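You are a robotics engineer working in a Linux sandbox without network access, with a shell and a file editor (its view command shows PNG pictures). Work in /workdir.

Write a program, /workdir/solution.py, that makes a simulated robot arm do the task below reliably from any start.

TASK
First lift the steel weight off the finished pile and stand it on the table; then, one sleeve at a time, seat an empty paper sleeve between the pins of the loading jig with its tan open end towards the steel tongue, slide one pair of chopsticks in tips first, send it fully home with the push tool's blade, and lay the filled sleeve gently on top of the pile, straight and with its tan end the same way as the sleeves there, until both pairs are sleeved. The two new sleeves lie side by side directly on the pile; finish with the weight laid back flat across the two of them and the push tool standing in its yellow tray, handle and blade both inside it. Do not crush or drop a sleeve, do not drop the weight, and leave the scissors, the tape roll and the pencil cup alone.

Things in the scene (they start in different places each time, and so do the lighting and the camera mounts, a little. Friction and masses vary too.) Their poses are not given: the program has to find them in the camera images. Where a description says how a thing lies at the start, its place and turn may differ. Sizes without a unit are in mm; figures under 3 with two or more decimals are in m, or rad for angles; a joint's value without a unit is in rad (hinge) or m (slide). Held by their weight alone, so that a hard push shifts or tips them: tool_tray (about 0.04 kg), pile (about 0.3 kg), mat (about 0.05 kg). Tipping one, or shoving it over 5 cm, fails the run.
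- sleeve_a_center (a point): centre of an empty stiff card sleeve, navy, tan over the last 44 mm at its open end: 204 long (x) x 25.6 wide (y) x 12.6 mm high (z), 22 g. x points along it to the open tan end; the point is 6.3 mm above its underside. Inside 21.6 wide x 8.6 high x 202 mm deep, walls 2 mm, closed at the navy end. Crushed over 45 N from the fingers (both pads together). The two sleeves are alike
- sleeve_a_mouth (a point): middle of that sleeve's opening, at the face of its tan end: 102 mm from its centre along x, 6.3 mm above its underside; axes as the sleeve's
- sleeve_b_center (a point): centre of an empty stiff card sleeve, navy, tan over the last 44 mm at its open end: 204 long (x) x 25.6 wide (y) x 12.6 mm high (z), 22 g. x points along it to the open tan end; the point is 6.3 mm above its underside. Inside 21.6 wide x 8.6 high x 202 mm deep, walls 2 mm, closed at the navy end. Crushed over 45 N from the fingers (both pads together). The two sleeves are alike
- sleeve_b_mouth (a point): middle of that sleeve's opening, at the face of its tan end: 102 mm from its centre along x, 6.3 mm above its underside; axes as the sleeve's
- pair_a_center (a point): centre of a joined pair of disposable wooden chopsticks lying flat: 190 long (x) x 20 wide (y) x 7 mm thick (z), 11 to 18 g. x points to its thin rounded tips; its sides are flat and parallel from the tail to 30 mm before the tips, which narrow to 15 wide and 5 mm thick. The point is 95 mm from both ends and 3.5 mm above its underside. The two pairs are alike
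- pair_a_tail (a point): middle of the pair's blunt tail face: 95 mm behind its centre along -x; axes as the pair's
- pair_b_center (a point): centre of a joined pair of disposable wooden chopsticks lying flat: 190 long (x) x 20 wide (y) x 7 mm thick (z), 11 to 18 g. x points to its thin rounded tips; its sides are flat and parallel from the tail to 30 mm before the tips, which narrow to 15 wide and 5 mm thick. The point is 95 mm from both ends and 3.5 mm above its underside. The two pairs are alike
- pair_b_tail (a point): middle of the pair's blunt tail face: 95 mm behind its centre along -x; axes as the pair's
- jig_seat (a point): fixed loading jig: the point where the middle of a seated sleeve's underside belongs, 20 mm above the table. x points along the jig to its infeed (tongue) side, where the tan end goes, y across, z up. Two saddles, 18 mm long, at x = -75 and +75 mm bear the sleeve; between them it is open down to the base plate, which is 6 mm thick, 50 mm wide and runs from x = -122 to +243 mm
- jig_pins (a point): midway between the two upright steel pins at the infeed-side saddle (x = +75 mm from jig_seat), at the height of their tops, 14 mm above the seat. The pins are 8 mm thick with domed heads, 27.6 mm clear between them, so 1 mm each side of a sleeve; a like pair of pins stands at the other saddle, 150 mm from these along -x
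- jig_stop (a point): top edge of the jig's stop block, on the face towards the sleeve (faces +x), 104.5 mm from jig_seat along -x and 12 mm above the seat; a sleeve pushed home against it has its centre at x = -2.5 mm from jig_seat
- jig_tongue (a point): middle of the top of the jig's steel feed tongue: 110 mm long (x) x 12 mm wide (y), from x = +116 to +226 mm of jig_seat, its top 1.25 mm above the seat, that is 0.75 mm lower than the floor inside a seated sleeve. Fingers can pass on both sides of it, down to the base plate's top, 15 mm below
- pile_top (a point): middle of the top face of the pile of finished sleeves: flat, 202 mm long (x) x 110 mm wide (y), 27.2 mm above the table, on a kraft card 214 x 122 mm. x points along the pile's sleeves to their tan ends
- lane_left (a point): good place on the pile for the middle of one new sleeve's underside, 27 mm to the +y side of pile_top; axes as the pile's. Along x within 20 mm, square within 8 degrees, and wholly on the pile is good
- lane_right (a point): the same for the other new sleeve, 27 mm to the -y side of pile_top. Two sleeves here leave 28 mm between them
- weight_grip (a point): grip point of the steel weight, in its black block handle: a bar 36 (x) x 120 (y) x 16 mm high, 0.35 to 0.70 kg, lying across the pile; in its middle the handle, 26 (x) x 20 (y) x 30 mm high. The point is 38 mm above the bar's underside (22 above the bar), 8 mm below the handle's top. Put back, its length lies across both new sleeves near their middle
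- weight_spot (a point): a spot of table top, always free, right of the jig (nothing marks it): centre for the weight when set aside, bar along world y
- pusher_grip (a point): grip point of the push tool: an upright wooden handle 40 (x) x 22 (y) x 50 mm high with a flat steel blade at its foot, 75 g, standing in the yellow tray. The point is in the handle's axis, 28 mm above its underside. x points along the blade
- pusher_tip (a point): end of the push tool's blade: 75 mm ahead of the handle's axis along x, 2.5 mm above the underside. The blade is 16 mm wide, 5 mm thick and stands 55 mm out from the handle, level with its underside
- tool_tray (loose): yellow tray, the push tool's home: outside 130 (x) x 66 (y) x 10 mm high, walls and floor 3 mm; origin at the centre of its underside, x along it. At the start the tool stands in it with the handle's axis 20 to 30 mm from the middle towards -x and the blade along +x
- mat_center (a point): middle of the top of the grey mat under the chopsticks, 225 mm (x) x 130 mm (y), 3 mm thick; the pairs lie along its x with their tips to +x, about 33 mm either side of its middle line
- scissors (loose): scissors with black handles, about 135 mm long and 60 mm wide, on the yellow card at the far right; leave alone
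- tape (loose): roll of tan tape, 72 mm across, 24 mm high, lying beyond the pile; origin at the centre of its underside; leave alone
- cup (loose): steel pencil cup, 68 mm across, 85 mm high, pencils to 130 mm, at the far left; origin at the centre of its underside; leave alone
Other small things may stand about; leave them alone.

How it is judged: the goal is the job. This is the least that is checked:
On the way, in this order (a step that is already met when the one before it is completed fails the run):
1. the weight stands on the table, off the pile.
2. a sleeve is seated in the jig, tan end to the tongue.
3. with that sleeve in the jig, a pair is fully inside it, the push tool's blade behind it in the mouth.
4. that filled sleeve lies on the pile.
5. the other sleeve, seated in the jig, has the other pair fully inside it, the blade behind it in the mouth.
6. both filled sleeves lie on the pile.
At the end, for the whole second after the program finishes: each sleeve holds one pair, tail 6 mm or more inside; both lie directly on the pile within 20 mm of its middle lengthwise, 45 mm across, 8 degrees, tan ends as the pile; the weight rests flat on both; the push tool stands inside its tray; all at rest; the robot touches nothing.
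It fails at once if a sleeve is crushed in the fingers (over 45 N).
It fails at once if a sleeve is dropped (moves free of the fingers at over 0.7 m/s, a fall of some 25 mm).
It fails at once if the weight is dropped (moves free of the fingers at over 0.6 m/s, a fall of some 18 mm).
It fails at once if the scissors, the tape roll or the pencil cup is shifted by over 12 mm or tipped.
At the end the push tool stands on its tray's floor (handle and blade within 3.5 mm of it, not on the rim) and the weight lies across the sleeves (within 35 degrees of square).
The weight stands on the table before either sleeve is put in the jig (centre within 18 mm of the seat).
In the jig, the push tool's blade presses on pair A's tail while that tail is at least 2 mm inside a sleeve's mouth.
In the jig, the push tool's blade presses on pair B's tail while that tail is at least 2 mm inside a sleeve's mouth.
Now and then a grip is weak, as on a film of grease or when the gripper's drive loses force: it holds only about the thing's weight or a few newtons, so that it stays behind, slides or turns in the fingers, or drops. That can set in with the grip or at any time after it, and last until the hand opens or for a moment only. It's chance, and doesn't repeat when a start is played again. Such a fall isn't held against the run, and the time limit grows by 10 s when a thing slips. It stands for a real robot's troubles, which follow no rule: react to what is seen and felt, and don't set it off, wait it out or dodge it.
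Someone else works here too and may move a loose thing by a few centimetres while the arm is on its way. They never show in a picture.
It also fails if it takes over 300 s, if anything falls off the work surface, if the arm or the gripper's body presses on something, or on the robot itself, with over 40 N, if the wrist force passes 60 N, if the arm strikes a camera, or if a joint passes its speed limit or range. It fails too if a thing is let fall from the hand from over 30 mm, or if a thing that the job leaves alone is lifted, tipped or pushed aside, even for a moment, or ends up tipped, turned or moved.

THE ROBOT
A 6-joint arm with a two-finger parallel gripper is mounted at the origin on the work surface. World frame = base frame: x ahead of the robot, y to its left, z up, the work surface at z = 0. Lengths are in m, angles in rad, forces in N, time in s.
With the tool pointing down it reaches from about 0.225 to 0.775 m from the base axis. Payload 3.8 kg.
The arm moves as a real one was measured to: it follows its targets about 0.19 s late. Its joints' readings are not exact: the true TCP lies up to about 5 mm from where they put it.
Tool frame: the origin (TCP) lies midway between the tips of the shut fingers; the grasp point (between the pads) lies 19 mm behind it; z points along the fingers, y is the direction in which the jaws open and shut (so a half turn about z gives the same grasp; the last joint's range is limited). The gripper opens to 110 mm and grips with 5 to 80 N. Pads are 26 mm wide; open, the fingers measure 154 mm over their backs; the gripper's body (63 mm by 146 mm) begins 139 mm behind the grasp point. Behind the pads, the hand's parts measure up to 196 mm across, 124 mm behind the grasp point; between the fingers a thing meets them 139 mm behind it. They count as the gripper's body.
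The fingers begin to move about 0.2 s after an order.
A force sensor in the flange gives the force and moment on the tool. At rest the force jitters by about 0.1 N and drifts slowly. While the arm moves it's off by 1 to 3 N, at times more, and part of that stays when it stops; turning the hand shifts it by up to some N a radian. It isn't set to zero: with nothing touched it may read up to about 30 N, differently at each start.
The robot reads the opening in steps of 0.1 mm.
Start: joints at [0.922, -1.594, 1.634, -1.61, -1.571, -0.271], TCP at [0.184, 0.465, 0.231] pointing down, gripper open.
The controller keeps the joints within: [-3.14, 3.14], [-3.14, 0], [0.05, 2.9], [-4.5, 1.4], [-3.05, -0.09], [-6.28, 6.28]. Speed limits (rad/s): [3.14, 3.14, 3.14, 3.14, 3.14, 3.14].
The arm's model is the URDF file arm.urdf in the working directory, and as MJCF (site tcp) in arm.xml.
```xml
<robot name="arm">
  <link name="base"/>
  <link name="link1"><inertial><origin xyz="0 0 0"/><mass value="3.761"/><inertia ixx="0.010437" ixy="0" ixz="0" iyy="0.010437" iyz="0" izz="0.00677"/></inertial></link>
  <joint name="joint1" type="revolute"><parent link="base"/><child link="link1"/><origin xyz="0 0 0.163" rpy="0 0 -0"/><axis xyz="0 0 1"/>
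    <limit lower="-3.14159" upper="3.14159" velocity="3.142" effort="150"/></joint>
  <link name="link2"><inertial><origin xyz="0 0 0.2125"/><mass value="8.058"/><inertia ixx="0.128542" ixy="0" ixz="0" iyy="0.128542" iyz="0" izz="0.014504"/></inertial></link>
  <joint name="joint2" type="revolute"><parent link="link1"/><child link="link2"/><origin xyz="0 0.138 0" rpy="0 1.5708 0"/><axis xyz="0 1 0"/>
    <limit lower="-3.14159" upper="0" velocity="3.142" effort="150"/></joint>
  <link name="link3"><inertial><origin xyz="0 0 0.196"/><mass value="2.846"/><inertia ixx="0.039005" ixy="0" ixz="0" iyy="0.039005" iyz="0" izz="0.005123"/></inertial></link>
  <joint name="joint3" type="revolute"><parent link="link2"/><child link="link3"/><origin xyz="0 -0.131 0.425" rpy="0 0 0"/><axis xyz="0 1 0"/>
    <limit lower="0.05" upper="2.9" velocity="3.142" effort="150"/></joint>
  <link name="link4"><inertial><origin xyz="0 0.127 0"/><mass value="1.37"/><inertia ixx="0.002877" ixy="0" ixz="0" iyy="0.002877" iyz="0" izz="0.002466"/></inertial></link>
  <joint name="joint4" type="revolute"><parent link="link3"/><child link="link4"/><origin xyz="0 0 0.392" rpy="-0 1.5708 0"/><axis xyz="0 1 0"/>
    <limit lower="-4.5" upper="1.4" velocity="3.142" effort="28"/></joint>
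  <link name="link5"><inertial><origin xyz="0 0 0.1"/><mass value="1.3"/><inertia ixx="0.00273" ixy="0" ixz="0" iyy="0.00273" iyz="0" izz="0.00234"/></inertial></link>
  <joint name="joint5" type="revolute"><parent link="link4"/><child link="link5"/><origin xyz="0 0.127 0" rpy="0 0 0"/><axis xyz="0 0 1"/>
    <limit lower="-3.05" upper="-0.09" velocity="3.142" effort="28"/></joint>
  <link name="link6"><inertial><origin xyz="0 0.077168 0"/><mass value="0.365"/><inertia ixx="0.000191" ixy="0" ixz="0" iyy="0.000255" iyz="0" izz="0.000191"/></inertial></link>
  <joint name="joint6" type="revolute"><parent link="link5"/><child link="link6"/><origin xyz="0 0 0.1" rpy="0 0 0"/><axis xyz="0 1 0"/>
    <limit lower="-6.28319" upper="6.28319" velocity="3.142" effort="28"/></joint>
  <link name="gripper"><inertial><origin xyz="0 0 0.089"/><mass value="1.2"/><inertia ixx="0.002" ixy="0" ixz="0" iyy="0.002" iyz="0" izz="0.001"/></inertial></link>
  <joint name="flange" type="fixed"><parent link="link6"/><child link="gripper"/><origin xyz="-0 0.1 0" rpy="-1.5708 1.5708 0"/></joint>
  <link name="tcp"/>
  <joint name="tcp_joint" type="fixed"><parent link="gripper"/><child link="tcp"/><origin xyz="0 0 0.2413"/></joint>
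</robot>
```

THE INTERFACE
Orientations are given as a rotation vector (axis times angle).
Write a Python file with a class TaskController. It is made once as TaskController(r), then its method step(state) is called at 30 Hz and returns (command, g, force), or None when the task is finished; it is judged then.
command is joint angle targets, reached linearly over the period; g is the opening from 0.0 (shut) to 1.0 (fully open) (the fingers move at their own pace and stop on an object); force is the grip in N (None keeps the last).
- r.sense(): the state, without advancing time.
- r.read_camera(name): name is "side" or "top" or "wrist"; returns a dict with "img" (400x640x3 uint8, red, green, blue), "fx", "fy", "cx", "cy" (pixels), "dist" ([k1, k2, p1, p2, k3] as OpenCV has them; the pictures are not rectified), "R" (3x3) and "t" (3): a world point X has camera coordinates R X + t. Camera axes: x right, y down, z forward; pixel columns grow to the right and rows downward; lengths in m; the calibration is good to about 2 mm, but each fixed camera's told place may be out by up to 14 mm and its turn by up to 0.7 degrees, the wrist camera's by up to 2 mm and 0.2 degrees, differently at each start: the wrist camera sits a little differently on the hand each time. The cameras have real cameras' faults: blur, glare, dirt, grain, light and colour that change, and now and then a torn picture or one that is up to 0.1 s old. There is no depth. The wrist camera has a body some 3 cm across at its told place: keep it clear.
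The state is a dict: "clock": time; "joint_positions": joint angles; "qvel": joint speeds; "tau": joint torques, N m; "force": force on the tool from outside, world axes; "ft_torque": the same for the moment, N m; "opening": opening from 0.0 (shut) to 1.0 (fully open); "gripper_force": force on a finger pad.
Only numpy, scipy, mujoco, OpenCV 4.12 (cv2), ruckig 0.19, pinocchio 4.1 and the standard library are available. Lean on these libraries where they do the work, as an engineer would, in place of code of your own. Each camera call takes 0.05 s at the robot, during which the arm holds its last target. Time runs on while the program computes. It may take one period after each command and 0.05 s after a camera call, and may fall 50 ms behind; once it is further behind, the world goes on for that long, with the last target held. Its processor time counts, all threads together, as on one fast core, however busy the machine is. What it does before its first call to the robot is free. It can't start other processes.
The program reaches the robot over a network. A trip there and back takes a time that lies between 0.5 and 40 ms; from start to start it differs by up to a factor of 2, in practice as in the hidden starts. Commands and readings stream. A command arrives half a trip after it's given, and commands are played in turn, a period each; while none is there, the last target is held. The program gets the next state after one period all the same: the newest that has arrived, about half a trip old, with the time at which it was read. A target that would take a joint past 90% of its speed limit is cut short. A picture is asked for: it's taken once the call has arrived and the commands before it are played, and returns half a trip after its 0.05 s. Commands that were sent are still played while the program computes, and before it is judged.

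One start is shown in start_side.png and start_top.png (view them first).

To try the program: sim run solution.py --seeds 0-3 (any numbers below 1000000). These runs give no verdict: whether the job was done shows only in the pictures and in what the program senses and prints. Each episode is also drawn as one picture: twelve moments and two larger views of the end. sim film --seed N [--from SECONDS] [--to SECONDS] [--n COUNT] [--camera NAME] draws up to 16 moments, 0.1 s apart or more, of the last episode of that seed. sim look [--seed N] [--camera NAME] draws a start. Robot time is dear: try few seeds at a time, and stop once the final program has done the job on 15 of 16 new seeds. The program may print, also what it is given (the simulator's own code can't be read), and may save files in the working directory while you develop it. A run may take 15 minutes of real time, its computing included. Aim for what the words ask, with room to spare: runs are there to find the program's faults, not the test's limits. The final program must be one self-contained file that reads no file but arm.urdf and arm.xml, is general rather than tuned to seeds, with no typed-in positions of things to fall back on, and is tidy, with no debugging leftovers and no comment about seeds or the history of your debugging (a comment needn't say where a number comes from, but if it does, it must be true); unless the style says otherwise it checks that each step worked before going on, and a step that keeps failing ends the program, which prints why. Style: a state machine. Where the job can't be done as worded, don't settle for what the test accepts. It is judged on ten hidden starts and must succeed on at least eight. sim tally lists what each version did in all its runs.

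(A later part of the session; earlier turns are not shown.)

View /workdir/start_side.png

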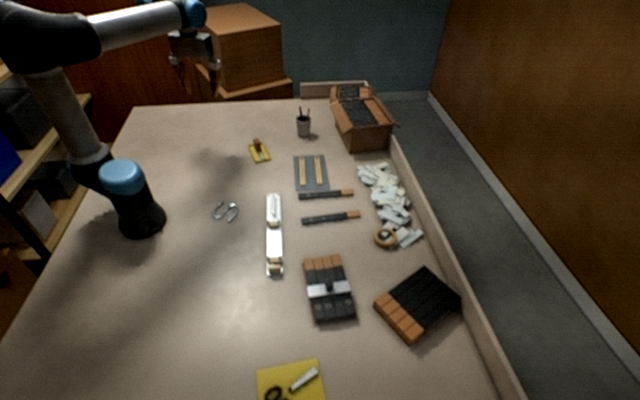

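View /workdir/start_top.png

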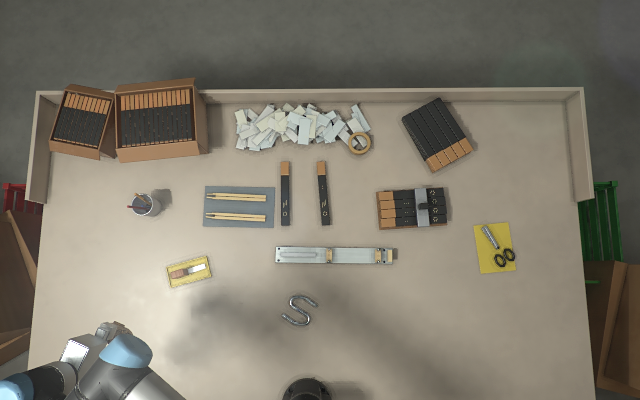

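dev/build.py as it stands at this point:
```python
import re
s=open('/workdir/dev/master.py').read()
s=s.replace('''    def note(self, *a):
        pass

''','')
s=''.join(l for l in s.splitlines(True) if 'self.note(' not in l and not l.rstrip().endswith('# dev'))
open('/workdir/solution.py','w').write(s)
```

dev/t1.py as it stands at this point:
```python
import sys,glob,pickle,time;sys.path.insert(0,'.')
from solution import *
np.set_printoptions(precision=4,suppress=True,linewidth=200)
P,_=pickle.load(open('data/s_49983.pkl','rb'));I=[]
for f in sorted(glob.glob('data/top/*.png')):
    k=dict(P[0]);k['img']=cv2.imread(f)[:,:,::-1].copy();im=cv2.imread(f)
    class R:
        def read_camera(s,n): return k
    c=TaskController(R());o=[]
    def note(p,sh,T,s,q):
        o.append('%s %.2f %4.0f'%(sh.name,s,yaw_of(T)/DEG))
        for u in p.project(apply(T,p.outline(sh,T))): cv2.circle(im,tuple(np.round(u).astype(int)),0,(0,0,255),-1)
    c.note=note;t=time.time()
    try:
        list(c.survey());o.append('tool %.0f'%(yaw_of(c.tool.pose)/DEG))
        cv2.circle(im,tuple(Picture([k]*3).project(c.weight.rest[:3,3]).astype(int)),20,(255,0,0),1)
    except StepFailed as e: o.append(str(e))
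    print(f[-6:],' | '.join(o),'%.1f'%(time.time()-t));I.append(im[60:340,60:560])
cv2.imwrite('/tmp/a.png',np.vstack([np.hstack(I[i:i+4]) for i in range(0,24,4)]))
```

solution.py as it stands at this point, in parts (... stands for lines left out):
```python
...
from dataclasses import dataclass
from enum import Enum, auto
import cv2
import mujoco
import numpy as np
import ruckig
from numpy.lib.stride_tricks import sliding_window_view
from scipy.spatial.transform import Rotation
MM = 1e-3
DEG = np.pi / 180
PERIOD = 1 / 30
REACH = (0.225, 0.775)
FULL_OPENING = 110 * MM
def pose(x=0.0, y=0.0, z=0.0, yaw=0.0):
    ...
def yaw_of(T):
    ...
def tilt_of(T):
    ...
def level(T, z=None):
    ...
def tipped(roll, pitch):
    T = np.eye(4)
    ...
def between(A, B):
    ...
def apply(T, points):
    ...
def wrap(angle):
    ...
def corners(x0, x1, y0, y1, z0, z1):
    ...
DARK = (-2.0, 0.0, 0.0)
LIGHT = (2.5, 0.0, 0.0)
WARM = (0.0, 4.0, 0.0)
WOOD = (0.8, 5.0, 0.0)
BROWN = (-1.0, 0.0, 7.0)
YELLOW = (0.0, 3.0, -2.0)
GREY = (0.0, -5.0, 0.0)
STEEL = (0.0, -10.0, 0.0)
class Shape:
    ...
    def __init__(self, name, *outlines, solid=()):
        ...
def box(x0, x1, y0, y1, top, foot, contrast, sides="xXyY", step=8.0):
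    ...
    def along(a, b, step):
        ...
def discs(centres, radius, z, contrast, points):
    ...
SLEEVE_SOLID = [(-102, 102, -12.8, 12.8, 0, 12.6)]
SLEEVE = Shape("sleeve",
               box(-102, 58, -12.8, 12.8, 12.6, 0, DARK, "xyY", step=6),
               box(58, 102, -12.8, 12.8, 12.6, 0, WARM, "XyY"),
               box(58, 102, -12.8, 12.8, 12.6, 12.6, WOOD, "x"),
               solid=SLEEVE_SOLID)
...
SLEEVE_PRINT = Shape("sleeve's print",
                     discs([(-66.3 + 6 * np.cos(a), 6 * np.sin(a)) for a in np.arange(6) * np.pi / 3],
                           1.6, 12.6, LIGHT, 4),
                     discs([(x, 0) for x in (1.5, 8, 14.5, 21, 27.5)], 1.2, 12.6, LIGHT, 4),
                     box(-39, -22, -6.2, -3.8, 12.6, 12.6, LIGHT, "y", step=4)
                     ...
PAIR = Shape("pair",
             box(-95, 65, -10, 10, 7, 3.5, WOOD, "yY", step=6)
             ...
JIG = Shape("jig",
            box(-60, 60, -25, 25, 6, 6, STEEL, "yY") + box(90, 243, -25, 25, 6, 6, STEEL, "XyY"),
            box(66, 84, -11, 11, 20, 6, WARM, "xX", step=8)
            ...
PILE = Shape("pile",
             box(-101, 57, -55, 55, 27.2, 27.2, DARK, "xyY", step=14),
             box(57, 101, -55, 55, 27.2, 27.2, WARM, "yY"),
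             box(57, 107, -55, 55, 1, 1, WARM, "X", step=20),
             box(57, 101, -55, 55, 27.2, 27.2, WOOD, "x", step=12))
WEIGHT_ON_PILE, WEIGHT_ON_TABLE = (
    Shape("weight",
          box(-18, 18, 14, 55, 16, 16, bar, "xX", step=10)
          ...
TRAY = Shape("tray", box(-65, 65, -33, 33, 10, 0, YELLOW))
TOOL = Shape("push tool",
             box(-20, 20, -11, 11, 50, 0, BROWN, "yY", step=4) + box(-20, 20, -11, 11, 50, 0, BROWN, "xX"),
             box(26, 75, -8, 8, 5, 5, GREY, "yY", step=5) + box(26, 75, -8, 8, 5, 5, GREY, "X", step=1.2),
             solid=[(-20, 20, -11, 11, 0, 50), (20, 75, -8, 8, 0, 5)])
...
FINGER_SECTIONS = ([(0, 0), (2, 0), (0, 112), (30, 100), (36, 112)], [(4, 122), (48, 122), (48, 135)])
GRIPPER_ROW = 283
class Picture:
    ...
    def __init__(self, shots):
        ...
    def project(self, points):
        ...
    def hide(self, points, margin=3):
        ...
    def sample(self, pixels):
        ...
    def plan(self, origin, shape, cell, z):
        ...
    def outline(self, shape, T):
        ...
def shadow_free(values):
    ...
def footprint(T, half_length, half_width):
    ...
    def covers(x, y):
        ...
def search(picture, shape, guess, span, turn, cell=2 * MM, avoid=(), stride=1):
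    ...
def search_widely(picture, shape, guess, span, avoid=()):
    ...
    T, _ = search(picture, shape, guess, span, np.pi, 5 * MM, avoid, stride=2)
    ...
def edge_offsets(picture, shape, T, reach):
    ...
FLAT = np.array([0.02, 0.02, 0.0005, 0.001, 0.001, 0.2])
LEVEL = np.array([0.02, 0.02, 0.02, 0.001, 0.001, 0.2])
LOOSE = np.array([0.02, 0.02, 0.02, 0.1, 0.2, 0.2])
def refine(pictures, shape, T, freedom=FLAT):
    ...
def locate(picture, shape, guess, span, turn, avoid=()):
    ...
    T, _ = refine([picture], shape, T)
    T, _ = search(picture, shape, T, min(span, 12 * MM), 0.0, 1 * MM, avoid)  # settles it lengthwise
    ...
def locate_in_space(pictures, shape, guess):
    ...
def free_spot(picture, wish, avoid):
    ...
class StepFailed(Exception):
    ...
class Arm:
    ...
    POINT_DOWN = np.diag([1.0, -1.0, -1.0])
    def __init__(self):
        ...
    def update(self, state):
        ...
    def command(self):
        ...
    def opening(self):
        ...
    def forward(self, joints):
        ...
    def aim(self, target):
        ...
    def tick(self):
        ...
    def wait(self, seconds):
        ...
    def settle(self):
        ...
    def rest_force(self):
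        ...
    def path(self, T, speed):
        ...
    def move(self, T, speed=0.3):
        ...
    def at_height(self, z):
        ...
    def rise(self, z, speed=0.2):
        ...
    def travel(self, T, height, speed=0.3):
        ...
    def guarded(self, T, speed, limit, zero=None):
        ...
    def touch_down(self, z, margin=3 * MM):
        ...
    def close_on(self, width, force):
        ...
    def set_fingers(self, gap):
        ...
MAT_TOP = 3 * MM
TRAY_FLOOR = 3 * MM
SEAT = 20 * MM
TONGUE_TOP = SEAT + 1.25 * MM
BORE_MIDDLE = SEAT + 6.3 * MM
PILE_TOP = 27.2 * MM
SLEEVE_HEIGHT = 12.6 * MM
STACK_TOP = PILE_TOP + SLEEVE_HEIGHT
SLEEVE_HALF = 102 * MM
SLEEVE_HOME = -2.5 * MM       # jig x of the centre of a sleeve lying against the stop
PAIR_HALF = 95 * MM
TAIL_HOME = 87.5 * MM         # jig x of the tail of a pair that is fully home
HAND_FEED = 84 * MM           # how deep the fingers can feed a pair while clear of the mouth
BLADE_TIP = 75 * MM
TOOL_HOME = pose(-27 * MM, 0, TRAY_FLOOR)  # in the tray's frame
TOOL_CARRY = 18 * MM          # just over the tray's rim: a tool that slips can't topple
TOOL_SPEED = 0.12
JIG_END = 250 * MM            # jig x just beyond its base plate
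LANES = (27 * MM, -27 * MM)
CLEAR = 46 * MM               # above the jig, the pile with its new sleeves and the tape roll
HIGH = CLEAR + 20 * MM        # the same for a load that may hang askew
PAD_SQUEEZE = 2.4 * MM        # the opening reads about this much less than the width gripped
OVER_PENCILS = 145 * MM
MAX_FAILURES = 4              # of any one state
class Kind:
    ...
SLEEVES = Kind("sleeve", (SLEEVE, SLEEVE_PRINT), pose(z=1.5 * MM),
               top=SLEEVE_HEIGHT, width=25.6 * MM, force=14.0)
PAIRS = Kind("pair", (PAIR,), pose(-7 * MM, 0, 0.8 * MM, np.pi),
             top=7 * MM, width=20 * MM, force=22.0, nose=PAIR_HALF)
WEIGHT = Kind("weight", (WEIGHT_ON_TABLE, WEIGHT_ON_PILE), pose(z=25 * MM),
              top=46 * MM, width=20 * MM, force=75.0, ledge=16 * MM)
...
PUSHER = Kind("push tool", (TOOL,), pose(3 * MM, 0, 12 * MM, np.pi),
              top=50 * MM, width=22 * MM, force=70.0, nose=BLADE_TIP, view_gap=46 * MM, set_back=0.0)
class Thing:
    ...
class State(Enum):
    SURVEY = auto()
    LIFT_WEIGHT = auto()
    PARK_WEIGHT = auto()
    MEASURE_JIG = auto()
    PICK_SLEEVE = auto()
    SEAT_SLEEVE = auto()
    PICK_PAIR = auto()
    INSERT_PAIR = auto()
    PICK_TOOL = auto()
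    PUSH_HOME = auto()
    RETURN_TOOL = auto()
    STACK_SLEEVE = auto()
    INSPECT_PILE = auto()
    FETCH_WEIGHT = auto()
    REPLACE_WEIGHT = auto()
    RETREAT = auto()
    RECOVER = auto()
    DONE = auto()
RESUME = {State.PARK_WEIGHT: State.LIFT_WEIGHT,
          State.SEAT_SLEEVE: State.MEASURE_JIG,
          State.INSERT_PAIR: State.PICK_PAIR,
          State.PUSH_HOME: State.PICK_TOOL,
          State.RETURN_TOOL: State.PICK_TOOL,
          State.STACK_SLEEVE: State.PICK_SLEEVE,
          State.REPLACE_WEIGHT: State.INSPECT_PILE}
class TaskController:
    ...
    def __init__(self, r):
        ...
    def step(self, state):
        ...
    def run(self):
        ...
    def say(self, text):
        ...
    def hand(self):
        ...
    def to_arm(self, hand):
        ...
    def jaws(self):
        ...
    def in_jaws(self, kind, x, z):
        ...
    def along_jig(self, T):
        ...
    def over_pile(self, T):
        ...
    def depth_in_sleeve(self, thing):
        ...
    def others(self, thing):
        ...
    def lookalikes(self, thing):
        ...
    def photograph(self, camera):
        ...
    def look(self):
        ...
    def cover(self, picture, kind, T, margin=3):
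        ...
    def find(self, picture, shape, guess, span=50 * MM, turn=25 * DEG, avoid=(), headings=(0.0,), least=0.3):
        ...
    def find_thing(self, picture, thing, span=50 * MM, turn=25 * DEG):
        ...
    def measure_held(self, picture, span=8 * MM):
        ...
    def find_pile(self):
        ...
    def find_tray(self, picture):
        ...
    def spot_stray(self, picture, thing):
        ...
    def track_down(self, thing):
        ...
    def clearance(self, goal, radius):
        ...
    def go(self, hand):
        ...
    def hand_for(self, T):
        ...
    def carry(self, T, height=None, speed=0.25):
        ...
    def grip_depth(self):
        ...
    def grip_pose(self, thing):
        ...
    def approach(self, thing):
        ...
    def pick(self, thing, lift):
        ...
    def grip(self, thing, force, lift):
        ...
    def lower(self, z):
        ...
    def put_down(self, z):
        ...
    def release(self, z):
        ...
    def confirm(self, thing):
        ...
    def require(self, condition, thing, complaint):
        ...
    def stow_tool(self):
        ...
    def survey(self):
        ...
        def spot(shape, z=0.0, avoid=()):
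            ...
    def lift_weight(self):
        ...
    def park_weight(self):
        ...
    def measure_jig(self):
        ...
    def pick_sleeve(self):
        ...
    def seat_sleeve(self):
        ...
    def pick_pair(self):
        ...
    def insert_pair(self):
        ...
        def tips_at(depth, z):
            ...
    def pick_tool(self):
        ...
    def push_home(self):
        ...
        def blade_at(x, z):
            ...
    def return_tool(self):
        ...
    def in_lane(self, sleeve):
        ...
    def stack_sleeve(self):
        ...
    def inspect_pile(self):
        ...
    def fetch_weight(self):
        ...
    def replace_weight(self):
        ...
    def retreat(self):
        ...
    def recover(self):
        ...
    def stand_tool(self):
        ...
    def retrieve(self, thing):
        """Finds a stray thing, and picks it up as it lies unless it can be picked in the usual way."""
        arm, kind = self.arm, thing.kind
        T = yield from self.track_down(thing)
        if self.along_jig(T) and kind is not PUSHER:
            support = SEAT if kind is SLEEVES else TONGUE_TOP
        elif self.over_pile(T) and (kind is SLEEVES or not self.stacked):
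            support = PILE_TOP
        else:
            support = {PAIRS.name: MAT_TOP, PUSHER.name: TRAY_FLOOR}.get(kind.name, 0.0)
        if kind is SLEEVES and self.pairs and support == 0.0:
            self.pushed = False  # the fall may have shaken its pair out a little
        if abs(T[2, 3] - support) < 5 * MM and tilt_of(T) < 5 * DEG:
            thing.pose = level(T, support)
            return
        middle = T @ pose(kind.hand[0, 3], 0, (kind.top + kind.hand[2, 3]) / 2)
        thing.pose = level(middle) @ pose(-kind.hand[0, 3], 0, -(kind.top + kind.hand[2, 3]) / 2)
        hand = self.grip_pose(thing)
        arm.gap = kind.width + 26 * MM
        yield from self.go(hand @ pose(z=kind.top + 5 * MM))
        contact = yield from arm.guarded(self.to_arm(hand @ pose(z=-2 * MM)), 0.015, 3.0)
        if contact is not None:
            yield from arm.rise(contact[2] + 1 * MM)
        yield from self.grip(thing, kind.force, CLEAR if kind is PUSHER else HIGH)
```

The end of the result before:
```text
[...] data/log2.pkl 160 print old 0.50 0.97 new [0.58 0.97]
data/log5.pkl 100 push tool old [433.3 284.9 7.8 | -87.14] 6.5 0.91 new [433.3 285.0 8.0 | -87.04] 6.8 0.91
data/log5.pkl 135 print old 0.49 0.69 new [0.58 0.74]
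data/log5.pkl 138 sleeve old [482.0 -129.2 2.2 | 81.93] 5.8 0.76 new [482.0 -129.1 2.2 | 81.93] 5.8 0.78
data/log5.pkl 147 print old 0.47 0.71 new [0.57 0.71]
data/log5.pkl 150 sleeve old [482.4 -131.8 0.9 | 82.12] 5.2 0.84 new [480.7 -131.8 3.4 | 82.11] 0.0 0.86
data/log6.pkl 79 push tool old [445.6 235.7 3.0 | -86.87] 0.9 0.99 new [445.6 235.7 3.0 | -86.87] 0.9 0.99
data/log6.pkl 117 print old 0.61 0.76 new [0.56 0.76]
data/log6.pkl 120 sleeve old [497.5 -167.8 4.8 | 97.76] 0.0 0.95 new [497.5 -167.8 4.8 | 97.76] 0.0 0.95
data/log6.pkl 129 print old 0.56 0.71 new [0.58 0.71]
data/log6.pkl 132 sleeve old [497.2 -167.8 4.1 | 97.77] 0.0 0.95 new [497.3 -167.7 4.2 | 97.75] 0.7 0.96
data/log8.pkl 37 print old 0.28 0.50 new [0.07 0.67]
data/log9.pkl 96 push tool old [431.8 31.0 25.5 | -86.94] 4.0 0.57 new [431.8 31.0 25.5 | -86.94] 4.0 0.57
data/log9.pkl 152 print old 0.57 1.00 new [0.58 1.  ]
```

```bash
cd /workdir && python3 - <<'P'
p='dev/master.py'; s=open(p).read()
a="        if abs(T[2, 3] - support) < 5 * MM and tilt_of(T) < 5 * DEG:"
assert a in s
s=s.replace(a,"        if -5 * MM < T[2, 3] - support < 7 * MM and tilt_of(T) < 5 * DEG:")
open(p,'w').write(s)
P
python3 dev/build.py; sed -i 's/^from solution import/from master import/' dev/t1.py; python3 dev/t1.py
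```

View /tmp/a.png

```text
10.png jig 0.82   86 | pile 0.65   94 | tray 0.83   75 | sleeve 0.86    7 | sleeve 0.86    9 | pair 0.91   87 | pair 0.94   93 | tool -105 1.6
11.png jig 0.27   94 | the jig can't be made out 0.7
12.png jig 0.81   88 | pile 0.59   86 | tray 0.84 -107 | sleeve 0.80    0 | sleeve 0.76   -5 | pair 0.91   79 | pair 0.92   77 | tool -107 1.5
13.png jig 0.79   90 | pile 0.64   85 | tray 0.59  -78 | sleeve 0.79    2 | sleeve 0.73    0 | pair 0.91   93 | pair 0.91   95 | tool -78 1.6
14.png jig 0.85   94 | pile 0.55   94 | tray 0.81   99 | sleeve 0.75    0 | sleeve 0.74   -3 | pair 0.91  101 | pair 0.88   97 | tool -81 1.5
15.png jig 0.75   86 | pile 0.54   88 | tray 0.85   83 | sleeve 0.80    7 | sleeve 0.77    9 | pair 0.88   89 | pair 0.92   89 | tool -97 1.5
16.png jig 0.80   91 | pile 0.58   97 | tray 0.81  105 | sleeve 0.79   13 | sleeve 0.80   -2 | pair 0.93   85 | pair 0.95   85 | tool -75 1.4
17.png jig 0.78   89 | pile 0.67   91 | tray 0.79  -89 | sleeve 0.85   -5 | sleeve 0.86   -9 | pair 0.91   91 | pair 0.92   91 | tool -89 1.4
18.png jig 0.70   86 | pile 0.63   91 | tray 0.78  -78 | sleeve 0.82    2 | sleeve 0.83   -9 | pair 0.86   99 | pair 0.85  101 | tool -78 1.6
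19.png jig 0.86   87 | pile 0.58   92 | tray 0.85   89 | sleeve 0.75    4 | sleeve 0.81    9 | pair 0.94   97 | pair 0.94   95 | tool -91 1.4
20.png jig 0.79   92 | pile 0.69   97 | tray 0.85  -78 | sleeve 0.89    7 | sleeve 0.86   -7 | pair 0.94   93 | pair 0.95   89 | tool -78 1.4
21.png jig 0.70   89 | pile 0.62   88 | tray 0.79  -99 | sleeve 0.88    0 | sleeve 0.78    5 | pair 0.82   87 | pair 0.85   85 | tool -99 1.4
22.png jig 0.55   94 | pile 0.58   96 | tray 0.82   89 | sleeve 0.75   11 | sleeve 0.72    7 | pair 0.88  101 | pair 0.92   95 | tool -91 1.3
23.png jig 0.83   86 | pile 0.60   86 | tray 0.84   78 | sleeve 0.87   -2 | sleeve 0.82    5 | pair 0.92  101 | pair 0.89  101 | tool -102 1.3
24.png jig 0.86   90 | pile 0.73   85 | tray 0.83   78 | sleeve 0.84    2 | sleeve 0.86   -5 | pair 0.91   81 | pair 0.91   81 | tool -102 1.4
25.png jig 0.70   91 | pile 0.58   94 | tray 0.80  -97 | sleeve 0.79    0 | sleeve 0.79    4 | pair 0.93   97 | pair 0.90   93 | tool -97 1.4
26.png jig 0.75   92 | pile 0.68   85 | tray 0.86  -81 | sleeve 0.87   -5 | sleeve 0.87    7 | pair 0.96   93 | pair 0.95   89 | tool -81 1.4
27.png jig 0.84   89 | pile 0.66   88 | tray 0.86   75 | sleeve 0.88    0 | sleeve 0.85   -2 | pair 0.93  101 | pair 0.93  101 | tool -105 1.4
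28.png jig 0.85   86 | pile 0.63   97 | tray 0.87  107 | sleeve 0.84   -2 | sleeve 0.84   -9 | pair 0.93   79 | pair 0.92   85 | tool -73 1.4
29.png jig 0.77   90 | pile 0.59   91 | tray 0.87  -97 | sleeve 0.80   -4 | sleeve 0.84   11 | pair 0.85  105 | pair 0.87  103 | tool -97 1.4
30.png jig 0.77   94 | pile 0.60   88 | tray 0.84   78 | sleeve 0.80   11 | sleeve 0.76    7 | pair 0.95   95 | pair 0.94   93 | tool -102 1.4
31.png jig 0.78   90 | pile 0.63   86 | tray 0.85  -81 | sleeve 0.89    7 | sleeve 0.87   -7 | pair 0.91   89 | pair 0.93   91 | tool -81 1.4
32.png jig 0.73   91 | pile 0.66   94 | tray 0.69  -70 | sleeve 0.83    3 | sleeve 0.70   -2 | pair 0.84   97 | pair 0.81   99 | tool -70 1.4
33.png jig 0.63   87 | pile 0.59   89 | tray 0.84   97 | sleeve 0.88    0 | sleeve 0.88    5 | pair 0.89  101 | pair 0.90  101 | tool -83 1.4
```

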